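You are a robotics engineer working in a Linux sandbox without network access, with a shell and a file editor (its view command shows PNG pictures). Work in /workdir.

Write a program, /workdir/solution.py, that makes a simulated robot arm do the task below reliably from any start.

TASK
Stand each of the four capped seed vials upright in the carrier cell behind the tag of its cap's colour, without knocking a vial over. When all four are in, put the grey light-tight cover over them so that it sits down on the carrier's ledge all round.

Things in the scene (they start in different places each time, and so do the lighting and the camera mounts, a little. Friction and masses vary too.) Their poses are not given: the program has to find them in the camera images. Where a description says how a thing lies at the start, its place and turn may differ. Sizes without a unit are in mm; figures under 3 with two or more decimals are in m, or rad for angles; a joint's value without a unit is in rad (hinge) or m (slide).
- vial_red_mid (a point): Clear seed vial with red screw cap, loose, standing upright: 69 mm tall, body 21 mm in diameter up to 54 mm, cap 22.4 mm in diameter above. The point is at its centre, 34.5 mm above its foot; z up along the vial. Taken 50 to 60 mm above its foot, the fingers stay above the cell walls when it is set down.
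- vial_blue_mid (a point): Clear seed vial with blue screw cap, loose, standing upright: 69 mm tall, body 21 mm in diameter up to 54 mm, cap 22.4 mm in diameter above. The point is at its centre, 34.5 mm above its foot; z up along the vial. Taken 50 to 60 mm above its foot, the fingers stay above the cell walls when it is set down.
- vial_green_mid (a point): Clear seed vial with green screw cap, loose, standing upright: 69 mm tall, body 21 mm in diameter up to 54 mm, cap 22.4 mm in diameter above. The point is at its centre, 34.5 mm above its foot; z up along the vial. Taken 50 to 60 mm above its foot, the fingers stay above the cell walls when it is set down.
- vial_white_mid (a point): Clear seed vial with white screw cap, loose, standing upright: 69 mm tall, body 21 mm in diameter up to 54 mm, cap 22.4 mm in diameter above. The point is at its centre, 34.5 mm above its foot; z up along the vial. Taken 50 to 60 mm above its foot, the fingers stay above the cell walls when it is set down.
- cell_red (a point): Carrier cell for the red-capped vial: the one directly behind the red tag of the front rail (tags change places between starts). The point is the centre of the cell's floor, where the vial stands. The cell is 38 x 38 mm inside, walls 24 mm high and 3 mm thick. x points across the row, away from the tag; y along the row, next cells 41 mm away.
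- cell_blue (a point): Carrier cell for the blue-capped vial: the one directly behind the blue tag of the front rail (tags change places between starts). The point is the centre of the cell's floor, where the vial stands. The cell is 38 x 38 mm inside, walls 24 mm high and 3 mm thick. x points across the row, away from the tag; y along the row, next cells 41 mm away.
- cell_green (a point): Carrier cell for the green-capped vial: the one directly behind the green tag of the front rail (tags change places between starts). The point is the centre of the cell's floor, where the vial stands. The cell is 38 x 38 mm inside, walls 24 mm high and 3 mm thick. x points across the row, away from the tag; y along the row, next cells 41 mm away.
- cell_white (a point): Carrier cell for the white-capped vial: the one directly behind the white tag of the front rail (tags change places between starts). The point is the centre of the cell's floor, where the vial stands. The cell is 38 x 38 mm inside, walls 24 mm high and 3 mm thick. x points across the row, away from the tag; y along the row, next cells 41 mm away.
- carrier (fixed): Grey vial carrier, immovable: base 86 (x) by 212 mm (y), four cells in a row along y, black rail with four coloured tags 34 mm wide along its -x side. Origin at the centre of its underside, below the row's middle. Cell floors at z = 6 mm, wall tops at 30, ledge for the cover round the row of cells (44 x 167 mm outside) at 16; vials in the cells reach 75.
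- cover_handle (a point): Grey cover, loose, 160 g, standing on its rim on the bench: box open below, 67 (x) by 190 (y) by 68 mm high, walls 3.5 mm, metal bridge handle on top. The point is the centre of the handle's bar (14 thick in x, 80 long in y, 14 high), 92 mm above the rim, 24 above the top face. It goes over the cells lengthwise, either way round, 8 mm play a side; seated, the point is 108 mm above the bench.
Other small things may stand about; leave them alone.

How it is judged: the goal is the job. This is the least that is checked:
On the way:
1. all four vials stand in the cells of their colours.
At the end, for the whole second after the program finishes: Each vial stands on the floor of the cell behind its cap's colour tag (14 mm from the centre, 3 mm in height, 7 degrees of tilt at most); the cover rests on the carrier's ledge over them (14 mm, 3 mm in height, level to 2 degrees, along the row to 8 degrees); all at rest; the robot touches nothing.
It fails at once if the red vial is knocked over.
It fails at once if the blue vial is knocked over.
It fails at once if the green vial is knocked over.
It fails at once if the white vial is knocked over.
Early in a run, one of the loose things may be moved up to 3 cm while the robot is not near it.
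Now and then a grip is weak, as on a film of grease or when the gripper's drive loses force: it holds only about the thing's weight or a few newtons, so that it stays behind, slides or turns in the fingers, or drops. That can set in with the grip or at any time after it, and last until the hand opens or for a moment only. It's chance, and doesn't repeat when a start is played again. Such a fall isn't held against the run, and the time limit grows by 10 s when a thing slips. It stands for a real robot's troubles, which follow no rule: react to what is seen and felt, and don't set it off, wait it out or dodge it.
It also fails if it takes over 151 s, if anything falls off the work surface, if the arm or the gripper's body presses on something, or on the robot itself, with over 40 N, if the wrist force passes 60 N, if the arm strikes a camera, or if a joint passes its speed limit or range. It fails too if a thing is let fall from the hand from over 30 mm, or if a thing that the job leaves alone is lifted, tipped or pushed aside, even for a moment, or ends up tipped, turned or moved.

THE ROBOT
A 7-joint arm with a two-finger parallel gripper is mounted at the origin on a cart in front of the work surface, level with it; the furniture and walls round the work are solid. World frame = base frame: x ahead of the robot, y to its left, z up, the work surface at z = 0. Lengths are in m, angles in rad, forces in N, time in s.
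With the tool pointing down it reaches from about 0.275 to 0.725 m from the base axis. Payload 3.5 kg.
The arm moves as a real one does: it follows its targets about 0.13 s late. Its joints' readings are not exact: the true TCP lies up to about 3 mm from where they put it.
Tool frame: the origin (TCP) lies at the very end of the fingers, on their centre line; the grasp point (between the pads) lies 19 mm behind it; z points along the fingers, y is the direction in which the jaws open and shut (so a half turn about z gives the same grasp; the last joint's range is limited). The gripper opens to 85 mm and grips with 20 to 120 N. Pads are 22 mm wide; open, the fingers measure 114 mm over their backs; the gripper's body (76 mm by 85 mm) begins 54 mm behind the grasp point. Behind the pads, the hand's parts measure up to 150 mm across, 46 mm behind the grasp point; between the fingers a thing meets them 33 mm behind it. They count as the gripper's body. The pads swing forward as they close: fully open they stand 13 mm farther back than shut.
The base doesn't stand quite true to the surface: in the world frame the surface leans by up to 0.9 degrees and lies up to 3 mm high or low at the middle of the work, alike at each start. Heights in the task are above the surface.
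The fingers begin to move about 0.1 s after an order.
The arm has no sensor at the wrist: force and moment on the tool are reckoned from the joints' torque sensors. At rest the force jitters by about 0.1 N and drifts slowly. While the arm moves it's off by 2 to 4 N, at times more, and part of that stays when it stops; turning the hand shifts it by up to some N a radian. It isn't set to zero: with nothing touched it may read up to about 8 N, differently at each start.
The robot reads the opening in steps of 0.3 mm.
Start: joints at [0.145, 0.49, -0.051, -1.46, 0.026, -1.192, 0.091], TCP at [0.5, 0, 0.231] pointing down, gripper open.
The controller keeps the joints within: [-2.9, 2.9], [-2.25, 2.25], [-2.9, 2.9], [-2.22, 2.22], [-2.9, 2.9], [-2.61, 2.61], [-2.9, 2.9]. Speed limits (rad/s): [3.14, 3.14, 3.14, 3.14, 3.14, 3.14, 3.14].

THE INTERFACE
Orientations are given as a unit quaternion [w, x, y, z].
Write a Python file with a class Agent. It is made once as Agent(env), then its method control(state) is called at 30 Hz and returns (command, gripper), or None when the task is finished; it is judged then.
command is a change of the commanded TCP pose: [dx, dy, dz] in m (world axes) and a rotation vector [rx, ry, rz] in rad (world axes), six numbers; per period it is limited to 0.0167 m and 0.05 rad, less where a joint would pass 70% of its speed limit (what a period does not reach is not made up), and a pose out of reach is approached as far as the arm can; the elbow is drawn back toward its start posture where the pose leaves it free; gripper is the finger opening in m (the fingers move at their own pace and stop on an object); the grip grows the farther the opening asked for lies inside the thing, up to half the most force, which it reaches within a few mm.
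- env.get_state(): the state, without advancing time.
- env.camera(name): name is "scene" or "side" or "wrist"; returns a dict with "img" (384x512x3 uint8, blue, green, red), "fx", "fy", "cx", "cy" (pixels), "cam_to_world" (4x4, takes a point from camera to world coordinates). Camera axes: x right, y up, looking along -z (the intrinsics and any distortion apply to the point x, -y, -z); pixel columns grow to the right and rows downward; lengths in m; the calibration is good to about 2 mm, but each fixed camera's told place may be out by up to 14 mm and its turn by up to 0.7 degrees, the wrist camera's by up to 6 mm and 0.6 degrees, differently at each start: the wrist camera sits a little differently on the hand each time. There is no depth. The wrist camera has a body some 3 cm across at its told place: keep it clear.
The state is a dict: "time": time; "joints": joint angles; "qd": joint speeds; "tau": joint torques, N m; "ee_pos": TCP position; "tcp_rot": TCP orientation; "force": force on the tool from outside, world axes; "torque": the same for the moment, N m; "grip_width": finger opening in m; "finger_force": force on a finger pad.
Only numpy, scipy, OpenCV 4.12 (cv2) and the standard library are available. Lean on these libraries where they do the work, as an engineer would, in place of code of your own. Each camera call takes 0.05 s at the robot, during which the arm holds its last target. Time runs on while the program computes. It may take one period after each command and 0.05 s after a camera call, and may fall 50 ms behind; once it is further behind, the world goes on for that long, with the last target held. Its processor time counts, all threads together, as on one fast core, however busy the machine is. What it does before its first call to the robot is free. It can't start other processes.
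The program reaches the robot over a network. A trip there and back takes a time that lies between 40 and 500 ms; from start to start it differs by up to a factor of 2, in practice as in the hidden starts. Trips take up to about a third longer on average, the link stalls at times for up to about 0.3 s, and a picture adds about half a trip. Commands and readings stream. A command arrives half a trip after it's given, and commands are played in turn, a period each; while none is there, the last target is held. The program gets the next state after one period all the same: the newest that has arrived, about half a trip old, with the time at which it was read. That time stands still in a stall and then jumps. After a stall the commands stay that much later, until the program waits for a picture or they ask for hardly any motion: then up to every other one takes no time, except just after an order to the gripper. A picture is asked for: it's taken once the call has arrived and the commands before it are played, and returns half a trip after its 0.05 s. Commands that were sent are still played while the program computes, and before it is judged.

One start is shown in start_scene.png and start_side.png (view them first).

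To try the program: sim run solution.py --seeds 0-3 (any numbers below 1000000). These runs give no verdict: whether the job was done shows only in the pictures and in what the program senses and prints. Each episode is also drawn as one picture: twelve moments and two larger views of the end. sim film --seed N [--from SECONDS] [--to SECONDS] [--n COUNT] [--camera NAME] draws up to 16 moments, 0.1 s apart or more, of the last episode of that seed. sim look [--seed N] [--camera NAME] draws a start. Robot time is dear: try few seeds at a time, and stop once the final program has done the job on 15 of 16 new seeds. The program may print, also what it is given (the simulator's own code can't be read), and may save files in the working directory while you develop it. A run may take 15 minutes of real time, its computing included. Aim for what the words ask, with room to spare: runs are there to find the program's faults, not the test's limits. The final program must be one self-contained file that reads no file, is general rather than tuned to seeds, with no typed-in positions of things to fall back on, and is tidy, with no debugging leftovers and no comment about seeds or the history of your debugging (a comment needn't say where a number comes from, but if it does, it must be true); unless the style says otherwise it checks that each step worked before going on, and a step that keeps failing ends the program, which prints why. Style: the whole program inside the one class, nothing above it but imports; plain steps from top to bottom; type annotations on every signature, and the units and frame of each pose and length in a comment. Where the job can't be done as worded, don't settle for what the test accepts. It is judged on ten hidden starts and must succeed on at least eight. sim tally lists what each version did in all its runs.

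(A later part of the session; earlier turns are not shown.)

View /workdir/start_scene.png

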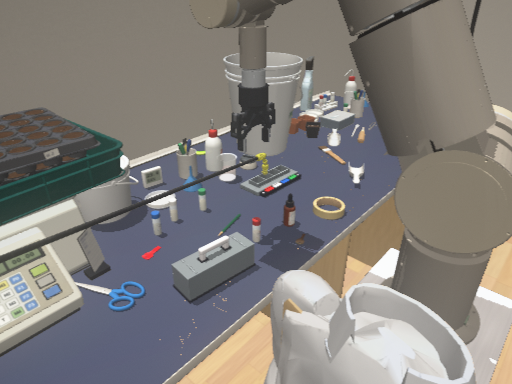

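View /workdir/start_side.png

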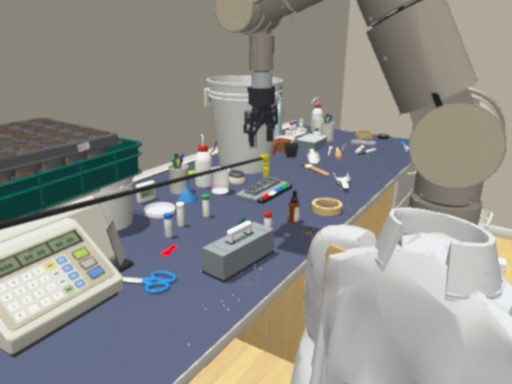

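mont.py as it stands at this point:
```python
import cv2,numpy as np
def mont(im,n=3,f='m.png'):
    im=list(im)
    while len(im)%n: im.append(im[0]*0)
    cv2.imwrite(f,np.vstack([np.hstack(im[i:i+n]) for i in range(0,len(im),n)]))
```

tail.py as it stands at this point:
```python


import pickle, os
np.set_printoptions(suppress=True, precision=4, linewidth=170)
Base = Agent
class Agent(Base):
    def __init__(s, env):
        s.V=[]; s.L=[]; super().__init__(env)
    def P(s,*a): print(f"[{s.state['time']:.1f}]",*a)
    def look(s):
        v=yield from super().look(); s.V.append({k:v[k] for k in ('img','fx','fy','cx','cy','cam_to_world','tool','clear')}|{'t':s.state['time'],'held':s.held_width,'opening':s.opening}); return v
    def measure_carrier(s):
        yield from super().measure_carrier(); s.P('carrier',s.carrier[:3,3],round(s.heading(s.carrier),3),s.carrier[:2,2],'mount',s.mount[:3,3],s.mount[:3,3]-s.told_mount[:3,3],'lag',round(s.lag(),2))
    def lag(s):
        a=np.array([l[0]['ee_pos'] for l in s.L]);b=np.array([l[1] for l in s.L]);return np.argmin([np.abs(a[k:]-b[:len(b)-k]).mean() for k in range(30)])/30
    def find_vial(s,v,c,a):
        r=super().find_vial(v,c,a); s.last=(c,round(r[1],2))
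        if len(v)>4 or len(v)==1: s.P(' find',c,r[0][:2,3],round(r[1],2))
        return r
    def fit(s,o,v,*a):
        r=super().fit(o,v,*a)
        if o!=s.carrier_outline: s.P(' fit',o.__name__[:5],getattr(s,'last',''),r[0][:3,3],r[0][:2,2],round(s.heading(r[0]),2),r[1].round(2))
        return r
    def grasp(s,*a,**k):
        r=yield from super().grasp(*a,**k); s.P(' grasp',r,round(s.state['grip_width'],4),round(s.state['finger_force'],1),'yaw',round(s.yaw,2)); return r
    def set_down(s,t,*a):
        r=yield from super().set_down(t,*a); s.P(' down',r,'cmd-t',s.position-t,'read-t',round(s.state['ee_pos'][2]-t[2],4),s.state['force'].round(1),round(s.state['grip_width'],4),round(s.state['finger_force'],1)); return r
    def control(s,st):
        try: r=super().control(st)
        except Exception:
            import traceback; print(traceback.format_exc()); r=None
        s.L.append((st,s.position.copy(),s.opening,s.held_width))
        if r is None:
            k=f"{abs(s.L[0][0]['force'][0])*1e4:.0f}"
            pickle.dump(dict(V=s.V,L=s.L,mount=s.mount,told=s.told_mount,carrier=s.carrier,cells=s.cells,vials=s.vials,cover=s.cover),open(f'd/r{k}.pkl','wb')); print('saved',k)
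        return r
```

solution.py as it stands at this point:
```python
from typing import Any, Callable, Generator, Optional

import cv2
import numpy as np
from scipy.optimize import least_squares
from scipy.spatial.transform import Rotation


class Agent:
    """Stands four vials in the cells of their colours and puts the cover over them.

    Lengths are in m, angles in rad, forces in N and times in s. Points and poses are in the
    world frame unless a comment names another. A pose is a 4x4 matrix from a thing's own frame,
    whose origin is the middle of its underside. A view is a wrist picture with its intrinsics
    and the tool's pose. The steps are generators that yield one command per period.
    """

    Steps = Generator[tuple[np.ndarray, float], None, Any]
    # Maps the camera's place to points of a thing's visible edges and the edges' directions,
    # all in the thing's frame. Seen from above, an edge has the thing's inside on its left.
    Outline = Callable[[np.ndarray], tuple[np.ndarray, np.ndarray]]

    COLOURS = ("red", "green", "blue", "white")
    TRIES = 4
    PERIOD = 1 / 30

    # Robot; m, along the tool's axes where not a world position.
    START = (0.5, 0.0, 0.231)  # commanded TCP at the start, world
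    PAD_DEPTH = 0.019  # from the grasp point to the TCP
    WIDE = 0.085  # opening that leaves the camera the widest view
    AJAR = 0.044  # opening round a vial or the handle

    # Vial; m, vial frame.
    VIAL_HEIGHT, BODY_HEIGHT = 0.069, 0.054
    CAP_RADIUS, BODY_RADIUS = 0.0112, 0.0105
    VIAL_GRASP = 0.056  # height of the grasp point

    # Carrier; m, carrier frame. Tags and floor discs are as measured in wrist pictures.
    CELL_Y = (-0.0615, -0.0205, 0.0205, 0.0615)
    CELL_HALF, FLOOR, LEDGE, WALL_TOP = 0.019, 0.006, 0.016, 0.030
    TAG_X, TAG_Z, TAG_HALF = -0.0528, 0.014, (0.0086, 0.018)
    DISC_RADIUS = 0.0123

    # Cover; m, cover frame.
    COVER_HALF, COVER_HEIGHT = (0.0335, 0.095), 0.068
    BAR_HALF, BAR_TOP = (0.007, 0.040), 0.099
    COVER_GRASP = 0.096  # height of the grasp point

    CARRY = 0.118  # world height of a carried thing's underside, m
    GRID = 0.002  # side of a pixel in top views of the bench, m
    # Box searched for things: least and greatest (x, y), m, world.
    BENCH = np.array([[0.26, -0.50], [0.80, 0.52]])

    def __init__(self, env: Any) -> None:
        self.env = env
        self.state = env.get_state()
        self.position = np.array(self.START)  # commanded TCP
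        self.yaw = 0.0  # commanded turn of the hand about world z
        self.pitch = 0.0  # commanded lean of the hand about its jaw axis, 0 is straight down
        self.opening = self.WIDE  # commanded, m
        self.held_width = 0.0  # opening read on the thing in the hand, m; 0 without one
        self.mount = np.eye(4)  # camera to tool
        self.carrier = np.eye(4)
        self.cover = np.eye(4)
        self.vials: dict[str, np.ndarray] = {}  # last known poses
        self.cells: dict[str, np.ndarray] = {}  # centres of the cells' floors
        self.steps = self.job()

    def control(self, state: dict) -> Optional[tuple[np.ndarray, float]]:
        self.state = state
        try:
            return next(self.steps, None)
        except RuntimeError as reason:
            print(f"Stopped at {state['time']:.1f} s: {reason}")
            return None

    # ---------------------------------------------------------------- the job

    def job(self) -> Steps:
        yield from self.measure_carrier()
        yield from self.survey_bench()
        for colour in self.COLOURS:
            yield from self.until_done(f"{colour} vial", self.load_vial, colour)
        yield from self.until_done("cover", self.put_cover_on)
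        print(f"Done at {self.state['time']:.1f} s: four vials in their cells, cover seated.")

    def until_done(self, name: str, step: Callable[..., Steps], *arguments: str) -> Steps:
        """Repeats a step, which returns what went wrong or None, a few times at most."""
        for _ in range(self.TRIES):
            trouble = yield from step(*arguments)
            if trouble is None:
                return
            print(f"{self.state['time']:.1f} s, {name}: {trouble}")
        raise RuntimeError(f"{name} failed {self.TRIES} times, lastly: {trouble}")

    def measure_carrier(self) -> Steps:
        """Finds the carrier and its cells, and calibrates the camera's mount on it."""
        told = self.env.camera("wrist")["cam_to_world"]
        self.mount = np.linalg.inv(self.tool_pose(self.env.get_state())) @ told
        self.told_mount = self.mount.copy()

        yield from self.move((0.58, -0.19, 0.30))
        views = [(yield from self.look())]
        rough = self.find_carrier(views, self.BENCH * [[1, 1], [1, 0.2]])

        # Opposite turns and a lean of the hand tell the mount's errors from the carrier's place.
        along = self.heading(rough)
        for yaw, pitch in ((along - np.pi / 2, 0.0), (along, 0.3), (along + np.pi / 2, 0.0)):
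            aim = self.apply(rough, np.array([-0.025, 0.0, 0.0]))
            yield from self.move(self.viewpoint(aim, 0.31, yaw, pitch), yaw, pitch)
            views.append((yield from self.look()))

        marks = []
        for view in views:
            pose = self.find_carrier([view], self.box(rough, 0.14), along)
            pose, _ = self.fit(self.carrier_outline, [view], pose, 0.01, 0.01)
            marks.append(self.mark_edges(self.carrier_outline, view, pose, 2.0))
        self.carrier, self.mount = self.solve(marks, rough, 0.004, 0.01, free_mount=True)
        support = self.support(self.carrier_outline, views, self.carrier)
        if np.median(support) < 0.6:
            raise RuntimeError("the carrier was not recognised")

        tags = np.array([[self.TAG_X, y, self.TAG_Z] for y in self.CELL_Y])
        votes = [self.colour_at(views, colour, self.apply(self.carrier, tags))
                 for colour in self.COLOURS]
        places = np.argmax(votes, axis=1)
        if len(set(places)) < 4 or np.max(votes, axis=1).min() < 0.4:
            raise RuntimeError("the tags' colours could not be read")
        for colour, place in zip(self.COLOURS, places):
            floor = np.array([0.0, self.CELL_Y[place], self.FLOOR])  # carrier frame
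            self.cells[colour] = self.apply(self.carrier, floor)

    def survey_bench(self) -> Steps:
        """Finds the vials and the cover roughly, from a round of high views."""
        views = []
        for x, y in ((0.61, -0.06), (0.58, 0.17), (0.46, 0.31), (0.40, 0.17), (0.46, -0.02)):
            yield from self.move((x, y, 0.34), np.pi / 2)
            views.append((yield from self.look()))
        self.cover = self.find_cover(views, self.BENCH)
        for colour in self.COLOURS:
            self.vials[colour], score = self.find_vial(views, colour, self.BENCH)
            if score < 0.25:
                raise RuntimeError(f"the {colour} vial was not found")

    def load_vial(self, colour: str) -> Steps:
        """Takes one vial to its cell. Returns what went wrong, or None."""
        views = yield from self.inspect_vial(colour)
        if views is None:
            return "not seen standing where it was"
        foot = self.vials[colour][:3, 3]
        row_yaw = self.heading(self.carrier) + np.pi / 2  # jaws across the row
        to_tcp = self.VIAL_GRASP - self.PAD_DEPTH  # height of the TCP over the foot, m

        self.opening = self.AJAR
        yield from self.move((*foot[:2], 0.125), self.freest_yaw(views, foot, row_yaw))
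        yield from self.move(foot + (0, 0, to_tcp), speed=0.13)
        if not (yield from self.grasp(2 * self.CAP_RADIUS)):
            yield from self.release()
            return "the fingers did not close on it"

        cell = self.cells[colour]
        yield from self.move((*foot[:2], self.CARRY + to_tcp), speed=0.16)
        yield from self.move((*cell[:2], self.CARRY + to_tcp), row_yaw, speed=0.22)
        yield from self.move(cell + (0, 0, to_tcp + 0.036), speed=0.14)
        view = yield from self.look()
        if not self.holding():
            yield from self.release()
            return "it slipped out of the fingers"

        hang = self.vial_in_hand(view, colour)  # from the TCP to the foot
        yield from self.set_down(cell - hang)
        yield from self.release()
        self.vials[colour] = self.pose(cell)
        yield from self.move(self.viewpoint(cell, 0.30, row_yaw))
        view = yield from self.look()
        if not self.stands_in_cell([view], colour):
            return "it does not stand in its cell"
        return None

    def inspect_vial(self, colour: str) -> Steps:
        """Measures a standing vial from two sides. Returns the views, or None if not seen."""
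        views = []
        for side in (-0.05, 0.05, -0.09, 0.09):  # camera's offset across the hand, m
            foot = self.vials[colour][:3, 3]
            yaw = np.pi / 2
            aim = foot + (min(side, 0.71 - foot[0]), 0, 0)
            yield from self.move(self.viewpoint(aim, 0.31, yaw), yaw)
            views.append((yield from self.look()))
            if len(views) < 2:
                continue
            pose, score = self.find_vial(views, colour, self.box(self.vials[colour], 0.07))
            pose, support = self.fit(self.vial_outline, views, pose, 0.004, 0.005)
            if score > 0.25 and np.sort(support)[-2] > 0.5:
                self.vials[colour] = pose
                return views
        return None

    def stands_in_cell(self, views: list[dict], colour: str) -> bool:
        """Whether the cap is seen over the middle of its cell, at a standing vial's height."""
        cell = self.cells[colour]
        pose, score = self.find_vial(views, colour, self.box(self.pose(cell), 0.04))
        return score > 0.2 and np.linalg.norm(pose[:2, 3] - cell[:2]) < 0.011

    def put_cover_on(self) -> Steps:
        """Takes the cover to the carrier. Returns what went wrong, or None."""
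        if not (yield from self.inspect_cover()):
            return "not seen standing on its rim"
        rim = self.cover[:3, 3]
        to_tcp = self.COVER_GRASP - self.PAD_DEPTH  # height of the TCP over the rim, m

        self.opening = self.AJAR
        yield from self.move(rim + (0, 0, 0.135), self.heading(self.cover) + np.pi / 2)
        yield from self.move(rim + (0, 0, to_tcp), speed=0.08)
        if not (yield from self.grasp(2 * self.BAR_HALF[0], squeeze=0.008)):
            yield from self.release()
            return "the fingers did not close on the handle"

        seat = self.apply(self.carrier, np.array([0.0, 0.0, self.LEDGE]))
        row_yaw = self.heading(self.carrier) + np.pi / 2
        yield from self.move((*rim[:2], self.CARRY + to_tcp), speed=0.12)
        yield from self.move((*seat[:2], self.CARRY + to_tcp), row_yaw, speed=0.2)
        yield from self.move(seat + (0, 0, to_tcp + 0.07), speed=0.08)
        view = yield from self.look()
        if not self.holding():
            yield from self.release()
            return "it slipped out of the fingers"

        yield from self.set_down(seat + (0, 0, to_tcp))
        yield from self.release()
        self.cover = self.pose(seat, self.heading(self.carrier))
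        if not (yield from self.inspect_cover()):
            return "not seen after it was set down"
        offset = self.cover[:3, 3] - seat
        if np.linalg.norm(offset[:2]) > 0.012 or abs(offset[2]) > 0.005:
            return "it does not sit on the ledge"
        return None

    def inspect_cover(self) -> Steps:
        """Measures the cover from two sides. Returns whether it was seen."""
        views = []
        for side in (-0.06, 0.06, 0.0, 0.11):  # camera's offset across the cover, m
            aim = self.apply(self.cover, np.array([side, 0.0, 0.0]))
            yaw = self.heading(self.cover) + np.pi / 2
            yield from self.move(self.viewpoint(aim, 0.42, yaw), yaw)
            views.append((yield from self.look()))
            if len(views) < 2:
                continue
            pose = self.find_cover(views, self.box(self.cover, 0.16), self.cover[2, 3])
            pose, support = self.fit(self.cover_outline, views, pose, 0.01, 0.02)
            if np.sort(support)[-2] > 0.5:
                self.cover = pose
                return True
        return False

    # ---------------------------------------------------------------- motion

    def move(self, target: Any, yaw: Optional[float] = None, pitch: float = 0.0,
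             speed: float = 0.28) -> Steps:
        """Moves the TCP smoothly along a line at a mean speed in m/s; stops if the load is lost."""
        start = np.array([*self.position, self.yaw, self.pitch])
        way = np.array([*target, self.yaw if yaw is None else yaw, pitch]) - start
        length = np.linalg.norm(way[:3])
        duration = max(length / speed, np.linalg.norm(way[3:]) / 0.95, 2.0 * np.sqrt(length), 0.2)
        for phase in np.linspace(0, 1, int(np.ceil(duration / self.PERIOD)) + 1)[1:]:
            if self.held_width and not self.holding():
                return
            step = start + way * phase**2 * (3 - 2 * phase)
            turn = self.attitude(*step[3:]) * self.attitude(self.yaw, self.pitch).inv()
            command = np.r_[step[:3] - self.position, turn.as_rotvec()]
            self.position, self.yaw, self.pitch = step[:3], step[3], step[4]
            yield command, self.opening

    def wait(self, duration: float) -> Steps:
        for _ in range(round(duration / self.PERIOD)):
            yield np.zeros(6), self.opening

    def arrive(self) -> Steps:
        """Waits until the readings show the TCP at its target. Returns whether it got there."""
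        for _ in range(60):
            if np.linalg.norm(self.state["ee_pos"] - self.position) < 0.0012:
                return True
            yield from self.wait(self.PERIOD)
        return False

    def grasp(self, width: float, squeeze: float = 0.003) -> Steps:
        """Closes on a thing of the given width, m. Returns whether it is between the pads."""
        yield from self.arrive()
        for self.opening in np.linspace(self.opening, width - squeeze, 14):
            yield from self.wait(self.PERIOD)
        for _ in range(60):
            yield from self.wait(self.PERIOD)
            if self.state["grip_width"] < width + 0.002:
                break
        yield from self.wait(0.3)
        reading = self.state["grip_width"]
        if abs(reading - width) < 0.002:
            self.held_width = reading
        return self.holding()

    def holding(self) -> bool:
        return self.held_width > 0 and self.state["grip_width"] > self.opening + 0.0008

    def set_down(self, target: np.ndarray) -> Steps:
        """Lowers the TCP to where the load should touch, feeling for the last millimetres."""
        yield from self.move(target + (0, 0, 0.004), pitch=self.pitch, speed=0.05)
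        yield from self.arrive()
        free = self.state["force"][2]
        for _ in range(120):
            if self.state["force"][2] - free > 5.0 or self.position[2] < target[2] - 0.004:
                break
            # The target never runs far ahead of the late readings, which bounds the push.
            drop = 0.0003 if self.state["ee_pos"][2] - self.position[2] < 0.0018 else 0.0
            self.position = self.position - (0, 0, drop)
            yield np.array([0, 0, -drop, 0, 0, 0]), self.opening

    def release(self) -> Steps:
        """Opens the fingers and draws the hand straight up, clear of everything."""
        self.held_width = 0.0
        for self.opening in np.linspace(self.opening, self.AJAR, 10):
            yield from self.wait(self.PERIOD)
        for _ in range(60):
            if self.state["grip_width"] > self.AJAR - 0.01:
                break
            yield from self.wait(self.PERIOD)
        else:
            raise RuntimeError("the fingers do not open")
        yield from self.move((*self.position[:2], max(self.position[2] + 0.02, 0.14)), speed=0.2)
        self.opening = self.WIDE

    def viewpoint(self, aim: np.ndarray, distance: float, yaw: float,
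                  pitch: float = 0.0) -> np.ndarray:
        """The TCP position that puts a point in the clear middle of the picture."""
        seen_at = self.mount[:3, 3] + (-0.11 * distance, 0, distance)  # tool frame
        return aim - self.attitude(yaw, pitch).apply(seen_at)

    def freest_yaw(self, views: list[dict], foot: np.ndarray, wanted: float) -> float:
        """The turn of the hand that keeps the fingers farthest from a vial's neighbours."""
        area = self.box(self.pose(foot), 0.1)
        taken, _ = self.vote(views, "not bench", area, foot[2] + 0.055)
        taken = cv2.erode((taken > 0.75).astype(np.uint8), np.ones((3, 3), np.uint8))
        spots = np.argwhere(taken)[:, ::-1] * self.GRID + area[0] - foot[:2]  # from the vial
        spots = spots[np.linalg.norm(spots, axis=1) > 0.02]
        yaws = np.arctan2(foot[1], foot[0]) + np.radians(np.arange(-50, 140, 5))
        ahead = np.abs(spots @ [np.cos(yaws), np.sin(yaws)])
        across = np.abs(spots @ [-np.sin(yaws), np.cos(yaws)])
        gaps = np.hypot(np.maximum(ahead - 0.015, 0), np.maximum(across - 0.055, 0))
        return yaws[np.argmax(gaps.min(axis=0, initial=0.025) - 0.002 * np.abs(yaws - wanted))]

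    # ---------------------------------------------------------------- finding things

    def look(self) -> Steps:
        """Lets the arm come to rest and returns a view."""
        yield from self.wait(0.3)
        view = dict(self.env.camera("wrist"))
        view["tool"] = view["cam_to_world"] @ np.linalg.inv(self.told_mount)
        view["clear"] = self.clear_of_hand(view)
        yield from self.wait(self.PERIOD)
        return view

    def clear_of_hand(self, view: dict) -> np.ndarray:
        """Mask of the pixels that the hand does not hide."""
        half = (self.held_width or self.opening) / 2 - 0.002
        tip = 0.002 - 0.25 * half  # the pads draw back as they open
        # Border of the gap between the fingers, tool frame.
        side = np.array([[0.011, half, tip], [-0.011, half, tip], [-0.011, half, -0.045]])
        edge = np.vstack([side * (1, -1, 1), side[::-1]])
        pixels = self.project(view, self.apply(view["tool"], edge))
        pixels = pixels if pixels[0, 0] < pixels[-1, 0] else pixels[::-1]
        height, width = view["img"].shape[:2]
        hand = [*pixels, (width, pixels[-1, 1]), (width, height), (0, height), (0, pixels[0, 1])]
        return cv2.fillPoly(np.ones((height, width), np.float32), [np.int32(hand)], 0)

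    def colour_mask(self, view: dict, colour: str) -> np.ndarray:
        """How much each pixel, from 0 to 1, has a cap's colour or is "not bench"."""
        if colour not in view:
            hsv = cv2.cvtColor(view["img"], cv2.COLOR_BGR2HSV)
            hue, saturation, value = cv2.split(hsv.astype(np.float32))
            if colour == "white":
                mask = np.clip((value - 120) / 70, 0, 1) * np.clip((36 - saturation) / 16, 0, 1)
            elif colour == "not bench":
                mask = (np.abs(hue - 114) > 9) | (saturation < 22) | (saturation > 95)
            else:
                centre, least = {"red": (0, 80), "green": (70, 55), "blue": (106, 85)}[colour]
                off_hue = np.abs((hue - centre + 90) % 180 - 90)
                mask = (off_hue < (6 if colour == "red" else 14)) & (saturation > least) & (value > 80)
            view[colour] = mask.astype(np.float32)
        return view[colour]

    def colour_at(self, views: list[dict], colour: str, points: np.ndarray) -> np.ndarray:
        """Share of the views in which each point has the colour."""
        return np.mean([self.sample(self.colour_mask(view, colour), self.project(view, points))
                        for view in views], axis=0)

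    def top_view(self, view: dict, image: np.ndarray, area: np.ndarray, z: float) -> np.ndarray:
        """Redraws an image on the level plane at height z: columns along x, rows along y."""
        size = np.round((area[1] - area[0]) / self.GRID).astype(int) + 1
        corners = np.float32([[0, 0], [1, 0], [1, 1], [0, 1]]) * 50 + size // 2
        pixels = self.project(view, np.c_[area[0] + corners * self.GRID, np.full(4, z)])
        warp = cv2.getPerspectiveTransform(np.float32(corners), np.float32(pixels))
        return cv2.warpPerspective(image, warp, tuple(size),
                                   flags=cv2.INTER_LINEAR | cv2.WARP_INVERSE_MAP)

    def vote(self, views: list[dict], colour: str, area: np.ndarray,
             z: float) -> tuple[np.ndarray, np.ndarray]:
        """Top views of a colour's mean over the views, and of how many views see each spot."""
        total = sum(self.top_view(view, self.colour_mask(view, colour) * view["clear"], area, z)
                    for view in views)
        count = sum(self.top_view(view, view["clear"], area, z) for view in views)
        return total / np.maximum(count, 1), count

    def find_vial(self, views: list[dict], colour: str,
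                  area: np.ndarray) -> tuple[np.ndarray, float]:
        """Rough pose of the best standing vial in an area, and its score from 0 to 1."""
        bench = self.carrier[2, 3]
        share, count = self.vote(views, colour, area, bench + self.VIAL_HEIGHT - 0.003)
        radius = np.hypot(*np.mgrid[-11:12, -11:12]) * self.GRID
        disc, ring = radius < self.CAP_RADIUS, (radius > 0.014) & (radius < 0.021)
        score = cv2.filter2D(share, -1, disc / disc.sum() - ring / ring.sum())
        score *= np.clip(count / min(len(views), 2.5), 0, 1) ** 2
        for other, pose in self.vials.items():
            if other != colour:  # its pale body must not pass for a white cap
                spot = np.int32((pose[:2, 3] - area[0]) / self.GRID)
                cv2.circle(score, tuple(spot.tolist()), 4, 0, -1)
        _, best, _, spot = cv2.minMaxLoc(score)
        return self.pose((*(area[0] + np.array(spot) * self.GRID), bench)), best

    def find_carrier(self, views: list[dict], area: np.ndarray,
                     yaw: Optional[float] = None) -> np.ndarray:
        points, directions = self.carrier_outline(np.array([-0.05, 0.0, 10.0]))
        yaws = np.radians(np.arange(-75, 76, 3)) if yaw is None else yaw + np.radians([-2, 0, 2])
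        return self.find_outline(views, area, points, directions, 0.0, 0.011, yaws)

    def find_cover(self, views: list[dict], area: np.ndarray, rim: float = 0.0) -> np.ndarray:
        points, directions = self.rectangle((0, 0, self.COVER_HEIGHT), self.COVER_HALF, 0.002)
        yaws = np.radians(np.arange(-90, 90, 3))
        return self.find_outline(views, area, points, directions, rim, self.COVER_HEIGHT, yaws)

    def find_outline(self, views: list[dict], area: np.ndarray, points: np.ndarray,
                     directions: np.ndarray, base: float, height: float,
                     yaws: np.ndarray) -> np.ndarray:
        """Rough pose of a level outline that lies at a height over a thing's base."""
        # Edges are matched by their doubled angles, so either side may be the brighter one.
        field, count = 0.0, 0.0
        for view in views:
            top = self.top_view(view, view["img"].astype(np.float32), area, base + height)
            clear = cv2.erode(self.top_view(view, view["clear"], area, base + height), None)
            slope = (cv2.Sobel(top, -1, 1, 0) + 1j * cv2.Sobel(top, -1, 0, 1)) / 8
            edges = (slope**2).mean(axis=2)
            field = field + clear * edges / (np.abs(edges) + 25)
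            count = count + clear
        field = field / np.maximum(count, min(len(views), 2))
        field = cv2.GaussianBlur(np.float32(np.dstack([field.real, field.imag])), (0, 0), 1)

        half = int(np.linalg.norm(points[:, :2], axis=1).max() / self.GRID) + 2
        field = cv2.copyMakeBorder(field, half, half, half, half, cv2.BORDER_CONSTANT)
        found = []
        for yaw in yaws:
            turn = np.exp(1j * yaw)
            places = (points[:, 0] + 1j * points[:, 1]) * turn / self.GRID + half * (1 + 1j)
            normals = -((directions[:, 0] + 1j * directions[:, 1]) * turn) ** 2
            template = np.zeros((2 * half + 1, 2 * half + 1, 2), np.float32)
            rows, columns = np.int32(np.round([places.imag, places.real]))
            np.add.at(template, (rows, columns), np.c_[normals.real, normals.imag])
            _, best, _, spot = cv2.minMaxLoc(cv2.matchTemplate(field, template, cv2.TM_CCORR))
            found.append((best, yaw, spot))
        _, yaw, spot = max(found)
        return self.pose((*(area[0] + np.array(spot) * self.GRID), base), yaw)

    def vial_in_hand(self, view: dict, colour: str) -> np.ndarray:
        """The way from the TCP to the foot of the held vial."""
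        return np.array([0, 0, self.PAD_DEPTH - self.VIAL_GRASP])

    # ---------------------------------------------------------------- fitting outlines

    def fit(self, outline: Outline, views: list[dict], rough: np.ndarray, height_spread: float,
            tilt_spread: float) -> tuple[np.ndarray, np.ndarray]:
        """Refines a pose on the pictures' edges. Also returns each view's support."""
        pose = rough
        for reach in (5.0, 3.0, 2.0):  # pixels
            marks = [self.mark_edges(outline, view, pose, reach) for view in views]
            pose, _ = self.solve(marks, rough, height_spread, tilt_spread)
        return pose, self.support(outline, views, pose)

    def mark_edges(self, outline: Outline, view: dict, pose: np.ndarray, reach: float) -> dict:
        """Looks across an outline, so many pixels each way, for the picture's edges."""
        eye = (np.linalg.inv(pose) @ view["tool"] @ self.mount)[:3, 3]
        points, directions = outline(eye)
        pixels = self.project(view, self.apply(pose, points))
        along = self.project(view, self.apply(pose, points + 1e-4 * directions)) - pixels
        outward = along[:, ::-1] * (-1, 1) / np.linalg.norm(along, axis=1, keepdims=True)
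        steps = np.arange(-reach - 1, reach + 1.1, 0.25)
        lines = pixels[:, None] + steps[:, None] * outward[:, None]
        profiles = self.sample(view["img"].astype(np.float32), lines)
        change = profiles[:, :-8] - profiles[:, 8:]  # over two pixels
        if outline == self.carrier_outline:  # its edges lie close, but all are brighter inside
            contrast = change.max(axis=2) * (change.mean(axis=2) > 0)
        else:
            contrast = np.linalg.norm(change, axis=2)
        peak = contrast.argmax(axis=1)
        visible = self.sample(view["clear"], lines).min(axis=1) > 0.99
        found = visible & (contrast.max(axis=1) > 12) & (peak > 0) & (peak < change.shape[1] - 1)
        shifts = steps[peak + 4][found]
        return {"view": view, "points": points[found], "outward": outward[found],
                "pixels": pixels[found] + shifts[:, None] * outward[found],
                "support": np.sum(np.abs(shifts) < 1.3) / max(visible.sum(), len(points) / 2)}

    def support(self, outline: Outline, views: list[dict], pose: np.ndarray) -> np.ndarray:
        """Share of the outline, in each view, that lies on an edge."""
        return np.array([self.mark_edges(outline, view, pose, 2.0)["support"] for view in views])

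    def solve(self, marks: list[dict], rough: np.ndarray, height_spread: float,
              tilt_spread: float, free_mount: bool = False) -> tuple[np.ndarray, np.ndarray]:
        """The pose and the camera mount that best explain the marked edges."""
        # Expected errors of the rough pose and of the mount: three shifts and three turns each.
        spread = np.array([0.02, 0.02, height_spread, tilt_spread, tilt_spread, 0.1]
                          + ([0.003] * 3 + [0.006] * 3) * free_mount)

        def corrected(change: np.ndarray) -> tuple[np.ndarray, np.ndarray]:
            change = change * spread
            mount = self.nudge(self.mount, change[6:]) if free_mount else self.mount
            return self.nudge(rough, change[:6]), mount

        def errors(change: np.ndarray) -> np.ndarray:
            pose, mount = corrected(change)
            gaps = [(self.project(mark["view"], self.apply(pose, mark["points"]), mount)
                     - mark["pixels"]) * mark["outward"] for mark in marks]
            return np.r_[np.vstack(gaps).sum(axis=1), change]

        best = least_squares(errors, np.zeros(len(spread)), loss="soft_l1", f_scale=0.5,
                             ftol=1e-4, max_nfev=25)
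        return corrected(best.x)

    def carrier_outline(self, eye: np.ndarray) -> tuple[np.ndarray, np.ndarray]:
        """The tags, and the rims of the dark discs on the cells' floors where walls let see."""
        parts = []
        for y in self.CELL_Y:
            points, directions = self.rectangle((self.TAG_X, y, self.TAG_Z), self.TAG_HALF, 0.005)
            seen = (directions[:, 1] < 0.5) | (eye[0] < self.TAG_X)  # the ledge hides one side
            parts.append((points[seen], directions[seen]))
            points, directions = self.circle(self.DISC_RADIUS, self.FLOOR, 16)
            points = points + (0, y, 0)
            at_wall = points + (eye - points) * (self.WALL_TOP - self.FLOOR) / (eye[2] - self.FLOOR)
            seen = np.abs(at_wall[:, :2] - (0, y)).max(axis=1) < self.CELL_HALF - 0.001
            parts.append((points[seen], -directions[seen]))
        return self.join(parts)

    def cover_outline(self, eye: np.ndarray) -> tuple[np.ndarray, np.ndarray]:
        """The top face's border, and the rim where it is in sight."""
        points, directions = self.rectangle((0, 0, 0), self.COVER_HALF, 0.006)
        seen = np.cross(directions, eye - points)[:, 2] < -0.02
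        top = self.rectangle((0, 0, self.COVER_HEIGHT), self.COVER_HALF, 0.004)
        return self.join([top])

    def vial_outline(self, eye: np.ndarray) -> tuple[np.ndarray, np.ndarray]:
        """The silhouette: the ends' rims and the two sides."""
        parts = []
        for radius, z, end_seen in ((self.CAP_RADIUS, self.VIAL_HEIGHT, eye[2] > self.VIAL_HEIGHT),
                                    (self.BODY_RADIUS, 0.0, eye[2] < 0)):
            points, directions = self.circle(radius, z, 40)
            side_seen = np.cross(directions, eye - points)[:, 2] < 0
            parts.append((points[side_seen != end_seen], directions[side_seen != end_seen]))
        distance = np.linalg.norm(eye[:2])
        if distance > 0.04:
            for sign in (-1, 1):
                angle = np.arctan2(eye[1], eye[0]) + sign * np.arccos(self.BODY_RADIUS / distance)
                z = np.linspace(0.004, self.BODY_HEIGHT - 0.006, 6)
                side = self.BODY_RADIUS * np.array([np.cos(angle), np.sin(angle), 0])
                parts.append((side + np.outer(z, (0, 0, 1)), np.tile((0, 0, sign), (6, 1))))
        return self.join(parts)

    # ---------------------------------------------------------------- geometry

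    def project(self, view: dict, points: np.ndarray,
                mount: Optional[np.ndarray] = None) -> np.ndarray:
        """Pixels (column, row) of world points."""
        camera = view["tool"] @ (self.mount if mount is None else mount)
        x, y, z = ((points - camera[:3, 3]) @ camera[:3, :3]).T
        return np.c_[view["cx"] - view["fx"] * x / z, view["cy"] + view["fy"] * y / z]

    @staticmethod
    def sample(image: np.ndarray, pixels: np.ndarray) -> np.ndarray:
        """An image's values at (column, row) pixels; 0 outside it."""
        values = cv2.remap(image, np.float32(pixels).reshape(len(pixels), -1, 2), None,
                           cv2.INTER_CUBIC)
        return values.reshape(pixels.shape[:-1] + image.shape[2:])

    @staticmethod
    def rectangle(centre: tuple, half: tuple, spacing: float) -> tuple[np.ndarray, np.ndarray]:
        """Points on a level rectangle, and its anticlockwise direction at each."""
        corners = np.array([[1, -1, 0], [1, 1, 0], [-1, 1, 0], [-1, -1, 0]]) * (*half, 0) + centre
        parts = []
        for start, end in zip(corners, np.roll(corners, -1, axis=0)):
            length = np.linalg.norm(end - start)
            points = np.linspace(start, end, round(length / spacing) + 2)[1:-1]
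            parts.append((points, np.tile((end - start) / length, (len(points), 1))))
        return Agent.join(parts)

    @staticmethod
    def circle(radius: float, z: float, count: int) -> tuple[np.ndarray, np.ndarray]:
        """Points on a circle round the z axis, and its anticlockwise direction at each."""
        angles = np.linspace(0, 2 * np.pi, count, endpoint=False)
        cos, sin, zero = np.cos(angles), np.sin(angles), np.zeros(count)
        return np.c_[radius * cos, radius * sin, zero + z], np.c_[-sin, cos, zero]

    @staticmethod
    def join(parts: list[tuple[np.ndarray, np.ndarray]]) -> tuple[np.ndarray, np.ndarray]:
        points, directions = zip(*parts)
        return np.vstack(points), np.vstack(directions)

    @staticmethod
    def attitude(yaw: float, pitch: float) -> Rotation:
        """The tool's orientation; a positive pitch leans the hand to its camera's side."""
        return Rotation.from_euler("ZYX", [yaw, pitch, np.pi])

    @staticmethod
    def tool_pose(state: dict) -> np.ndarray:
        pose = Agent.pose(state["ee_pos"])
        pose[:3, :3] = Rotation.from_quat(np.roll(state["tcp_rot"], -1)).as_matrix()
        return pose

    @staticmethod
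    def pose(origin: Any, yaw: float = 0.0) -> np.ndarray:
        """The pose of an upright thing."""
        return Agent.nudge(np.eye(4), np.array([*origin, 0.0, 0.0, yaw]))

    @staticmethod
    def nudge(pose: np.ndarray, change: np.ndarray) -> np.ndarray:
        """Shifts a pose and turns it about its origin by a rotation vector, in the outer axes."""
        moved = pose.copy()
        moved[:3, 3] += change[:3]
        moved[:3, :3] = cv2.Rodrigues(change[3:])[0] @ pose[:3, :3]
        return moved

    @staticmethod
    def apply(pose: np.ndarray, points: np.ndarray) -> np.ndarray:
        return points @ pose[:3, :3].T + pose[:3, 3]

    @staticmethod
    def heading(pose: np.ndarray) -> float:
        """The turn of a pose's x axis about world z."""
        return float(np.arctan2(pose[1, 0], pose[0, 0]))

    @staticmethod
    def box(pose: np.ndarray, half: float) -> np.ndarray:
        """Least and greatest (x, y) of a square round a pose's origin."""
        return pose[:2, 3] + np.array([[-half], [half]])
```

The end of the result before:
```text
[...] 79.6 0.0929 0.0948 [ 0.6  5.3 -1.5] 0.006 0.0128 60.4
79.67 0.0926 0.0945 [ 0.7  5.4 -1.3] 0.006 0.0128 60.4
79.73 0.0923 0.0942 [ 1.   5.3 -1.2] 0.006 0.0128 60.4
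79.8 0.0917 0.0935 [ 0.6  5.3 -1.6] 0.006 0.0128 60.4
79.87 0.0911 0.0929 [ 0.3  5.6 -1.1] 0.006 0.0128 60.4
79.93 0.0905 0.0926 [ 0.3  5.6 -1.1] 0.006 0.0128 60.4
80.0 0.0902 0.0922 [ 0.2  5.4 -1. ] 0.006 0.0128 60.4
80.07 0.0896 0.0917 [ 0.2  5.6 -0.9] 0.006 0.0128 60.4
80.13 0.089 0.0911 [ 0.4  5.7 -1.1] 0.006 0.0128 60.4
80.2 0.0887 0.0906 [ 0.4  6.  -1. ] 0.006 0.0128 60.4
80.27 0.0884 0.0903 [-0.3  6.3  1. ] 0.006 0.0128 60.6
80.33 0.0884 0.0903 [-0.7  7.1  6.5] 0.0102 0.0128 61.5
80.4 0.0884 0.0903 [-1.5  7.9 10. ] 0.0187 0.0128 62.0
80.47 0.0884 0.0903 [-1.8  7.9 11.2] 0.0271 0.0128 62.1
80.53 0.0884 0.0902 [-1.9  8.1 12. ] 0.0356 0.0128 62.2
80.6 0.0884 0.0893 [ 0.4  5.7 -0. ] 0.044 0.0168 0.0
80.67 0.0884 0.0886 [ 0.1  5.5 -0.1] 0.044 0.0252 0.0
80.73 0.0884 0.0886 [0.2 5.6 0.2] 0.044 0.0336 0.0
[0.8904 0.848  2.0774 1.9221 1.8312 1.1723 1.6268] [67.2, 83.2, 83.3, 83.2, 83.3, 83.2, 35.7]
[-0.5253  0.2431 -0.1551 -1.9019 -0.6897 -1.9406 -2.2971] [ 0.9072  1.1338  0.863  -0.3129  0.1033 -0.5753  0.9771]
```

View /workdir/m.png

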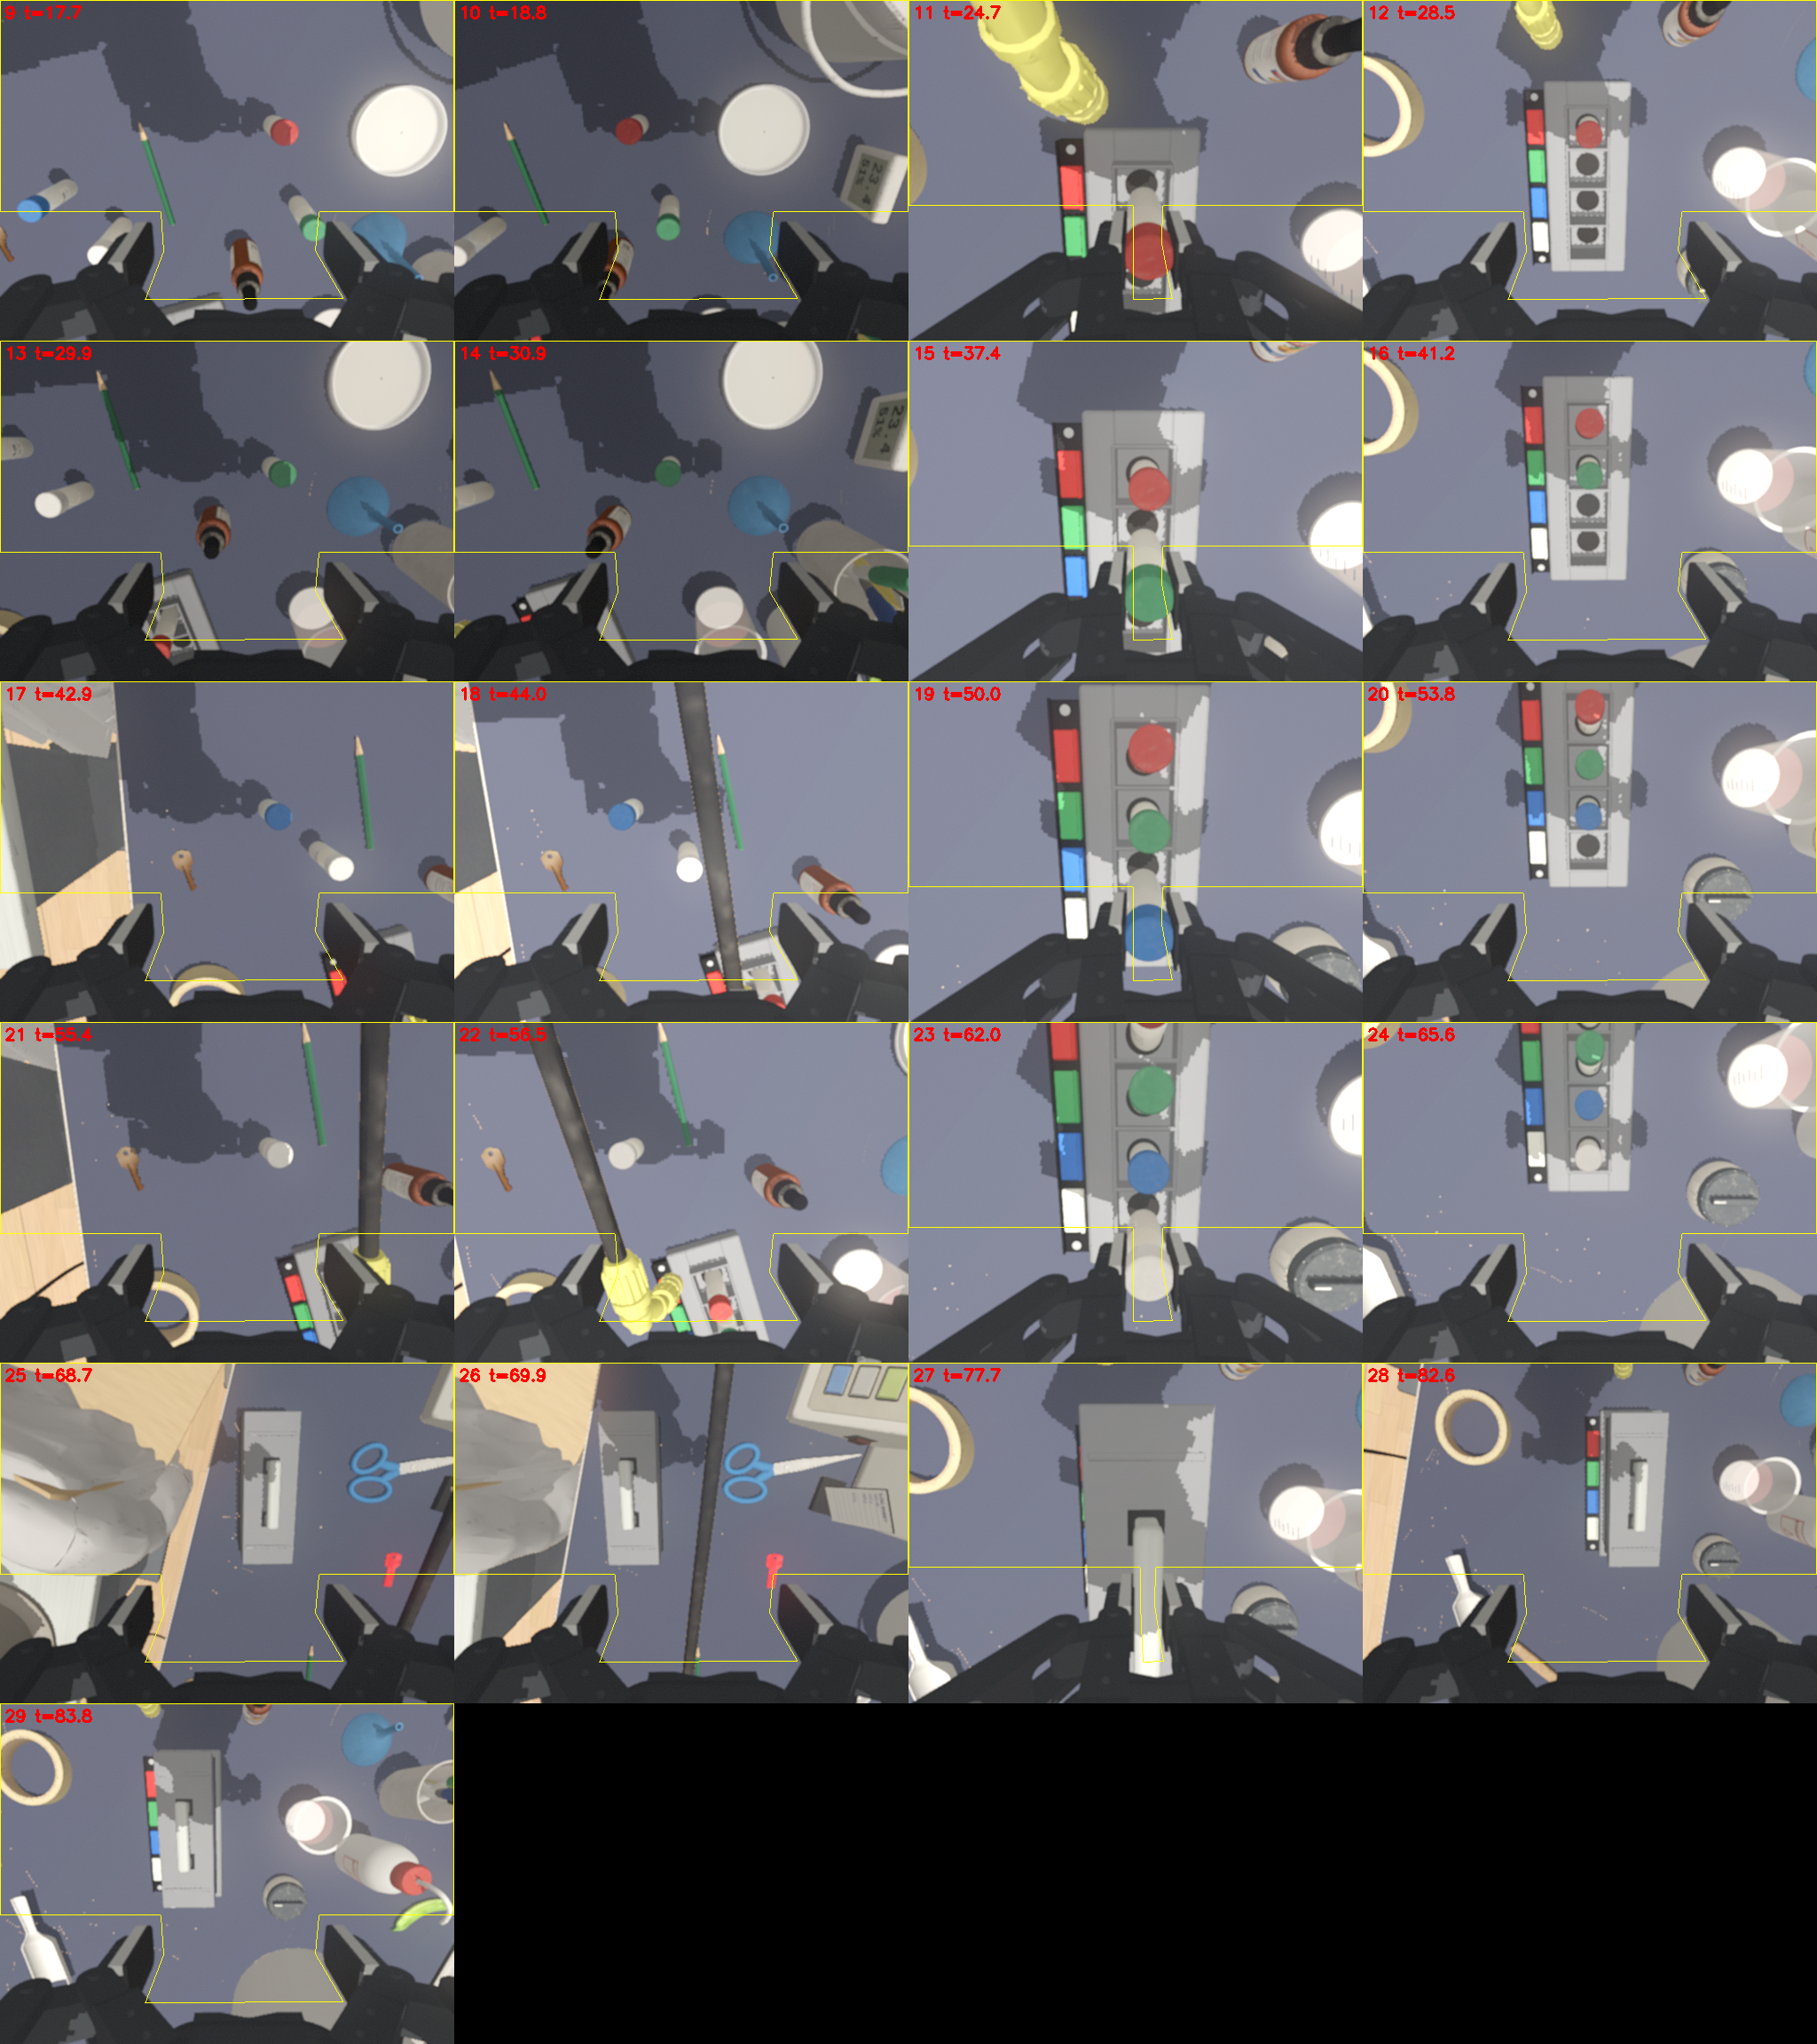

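```bash
cd /workdir; python3 - <<'E'
s=open('solution.py').read()
def rep(a,b):
    global s
    assert s.count(a)==1,a
    s=s.replace(a,b)
rep("""            if colour == "white":
                mask = np.clip((value - 120) / 70, 0, 1) * np.clip((36 - saturation) / 16, 0, 1)
            elif colour == "not bench":
                mask = (np.abs(hue - 114) > 9) | (saturation < 22) | (saturation > 95)
""","""            bench = (np.abs(hue - 114) < 10) & (saturation > 22) & (saturation < 95)
            value /= np.percentile(value[bench], 70)  # undoes the camera's changing exposure
            if colour == "white":
                mask = np.clip((value - 0.75) / 0.4, 0, 1) * np.clip((36 - saturation) / 16, 0, 1)
            elif colour == "not bench":
                mask = ~bench
""")
rep("""                centre, least = {"red": (0, 80), "green": (70, 55), "blue": (106, 85)}[colour]
                off_hue = np.abs((hue - centre + 90) % 180 - 90)
                mask = (off_hue < (6 if colour == "red" else 14)) & (saturation > least) & (value > 80)
""","""                centre, span, least = self.HUES[colour]
                off_hue = np.abs((hue - centre + 90) % 180 - 90)
                mask = (off_hue < span) & (saturation > least) & (value > 0.5)
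""")
rep("""    TRIES = 4
""","""    # Middle hue, its span each way and the least saturation, on OpenCV's scales.
    HUES = {"red": (0, 6, 70), "green": (70, 16, 50), "blue": (105, 7, 80)}
    TRIES = 4
""")
rep("""        return aim - self.attitude(yaw, pitch).apply(seen_at)
""","""        position = aim - self.attitude(yaw, pitch).apply(seen_at)
        reach = min(0.715, 0.78 - 0.45 * position[2])  # keeps the elbow bent
        position[:2] *= min(1.0, reach / np.linalg.norm(position[:2]))
        return position
""")
rep("width: float, squeeze: float = 0.003","width: float")
rep("width - squeeze, 14)","width - 0.008, 16)")
rep(", squeeze=0.008","")
rep("""abs(reading - width) < 0.002:""","""abs(reading - width) < 0.0035:""")
rep("""self.state["grip_width"] > self.opening + 0.0008""","""self.state["grip_width"] > self.opening + 0.003""")
rep("""        return np.array([0, 0, self.PAD_DEPTH - self.VIAL_GRASP])
""","""        found = []
        for slide in np.arange(0, 0.033, 0.004):  # how far it may have slid down, m
            hang = self.VIAL_GRASP - self.PAD_DEPTH + slide
            rough = self.pose(view["tool"][:3, 3] - (0, 0, hang))
            pose, support = self.fit(self.vial_outline, [view], rough, 0.002, 0.05, 0.001)
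            found.append((support[0] - 4 * slide, pose))
            if support[0] > 0.8:
                break
        pose = found[np.argmax([score for score, _ in found])][1]
        return pose[:3, 3] - view["tool"][:3, 3]
""")
rep("""            tilt_spread: float) -> tuple[np.ndarray, np.ndarray]:""","""            tilt_spread: float, place_spread: float = 0.02) -> tuple[np.ndarray, np.ndarray]:""")
rep("self.solve(marks, rough, height_spread, tilt_spread)","self.solve(marks, rough, height_spread, tilt_spread, False, place_spread)")
rep("free_mount: bool = False)","free_mount: bool = False, place_spread: float = 0.02)")
rep("[0.02, 0.02, height","[place_spread, place_spread, height")
rep("""        points, directions = self.rectangle((0, 0, 0), self.COVER_HALF, 0.006)
        seen = np.cross(directions, eye - points)[:, 2] < -0.02
        top = self.rectangle((0, 0, self.COVER_HEIGHT), self.COVER_HALF, 0.004)
        return self.join([top])
""","""        return self.rectangle((0, 0, self.COVER_HEIGHT), self.COVER_HALF, 0.004)
""")
open('solution.py','w').write(s)
E
cat > off.py <<'E'
import pickle,numpy as np,cv2,time,sys
from solution import Agent
from mont import *
np.set_printoptions(suppress=True,precision=4,linewidth=150)
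def load(k):
    d=pickle.load(open(f'd/r{k}.pkl','rb'))
    class Env:
        def get_state(s): return d['L'][0][0]
    a=Agent(Env()); a.mount=d['mount'];a.told_mount=d['told'];a.carrier=d['carrier'];a.cells=d['cells'];a.cover=d['cover']
    return a,d['V'],d
def draw(a,v,o,pose,z=2,I=None):
    if I is None: I=cv2.resize(v['img'],None,fx=z,fy=z,interpolation=cv2.INTER_CUBIC)
    P,_=o((np.linalg.inv(pose)@v['tool']@a.mount)[:3,3])
    for q in a.project(v,a.apply(pose,P)): cv2.circle(I,tuple(np.round((q+.5)*z-.5).astype(int).tolist()),1,(0,255,255),-1)
    return I
E
python3 - <<'E'
from off import *
a,V,d=load(1421);im=[]
for i in (11,15,19,23):
    v=V[i]
    for sl in (0,.004,.008,.012,.02):
        p,s=a.fit(a.vial_outline,[v],a.pose(v['tool'][:3,3]-(0,0,.037+sl)),.002,.05,.001);print(i,sl,p[:3,3]-v['tool'][:3,3],p[:2,2],s)
        if sl==0: im.append(draw(a,v,a.vial_outline,p,3)[480:1100,600:1050])
p,s=a.fit(a.cover_outline,[V[27]],a.pose(V[27]['tool'][:3,3]-(0,0,.077),a.heading(a.carrier)),.002,.05,.002);print(p[:3,3]-V[27]['tool'][:3,3],p[:2,2],s)
mont(im,4)
E
```

View /workdir/m.png

```text
11 0 [-0.0009 -0.0013 -0.0371] [-0.008   0.0153] [0.9655]
11 0.004 [-0.0006 -0.0023 -0.0405] [ 0.004  -0.0077] [0.931]
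11 0.008 [-0.     -0.0036 -0.0446] [0.0131 0.0306] [0.7097]
11 0.012 [ 0.0003 -0.0009 -0.0468] [0.0319 0.0687] [0.2812]
11 0.02 [-0.0041  0.0051 -0.0568] [0.0439 0.0206] [0.7297]
15 0 [-0.0004 -0.0018 -0.0369] [-0.0158  0.0173] [0.8966]
15 0.004 [-0.0002 -0.0028 -0.0399] [ 0.0254 -0.0058] [0.9032]
15 0.008 [ 0.0003 -0.0004 -0.0442] [-0.0443 -0.0147] [0.1613]
15 0.012 [-0.0007 -0.0003 -0.0493] [-0.0117 -0.0161] [0.2727]
15 0.02 [ 0.0001  0.0009 -0.0583] [-0.0401 -0.0199] [0.2647]
19 0 [-0.001  -0.0016 -0.0373] [-0.0017  0.0192] [0.8966]
19 0.004 [-0.0006 -0.0027 -0.041 ] [ 0.0078 -0.0042] [0.9667]
19 0.008 [-0.0001 -0.0037 -0.0446] [ 0.0172 -0.0278] [0.9667]
19 0.012 [-0.0008  0.0003 -0.049 ] [0.0123 0.1064] [0.2647]
19 0.02 [-0.0036  0.0039 -0.0573] [0.0459 0.0736] [0.6389]
23 0 [-0.0009 -0.0015 -0.0374] [-0.0065  0.0217] [0.931]
23 0.004 [-0.0006 -0.0026 -0.0408] [0.0036 0.0002] [0.9667]
23 0.008 [-0.0002 -0.0034 -0.044 ] [ 0.0123 -0.0212] [1.]
23 0.012 [-0.0006  0.     -0.0492] [0.0028 0.0008] [0.1875]
23 0.02 [-0.0026  0.0051 -0.057 ] [ 0.0027 -0.0136] [0.5833]
[ 0.0003 -0.0034 -0.0745] [-0.0248  0.0282] [0.8769]
```

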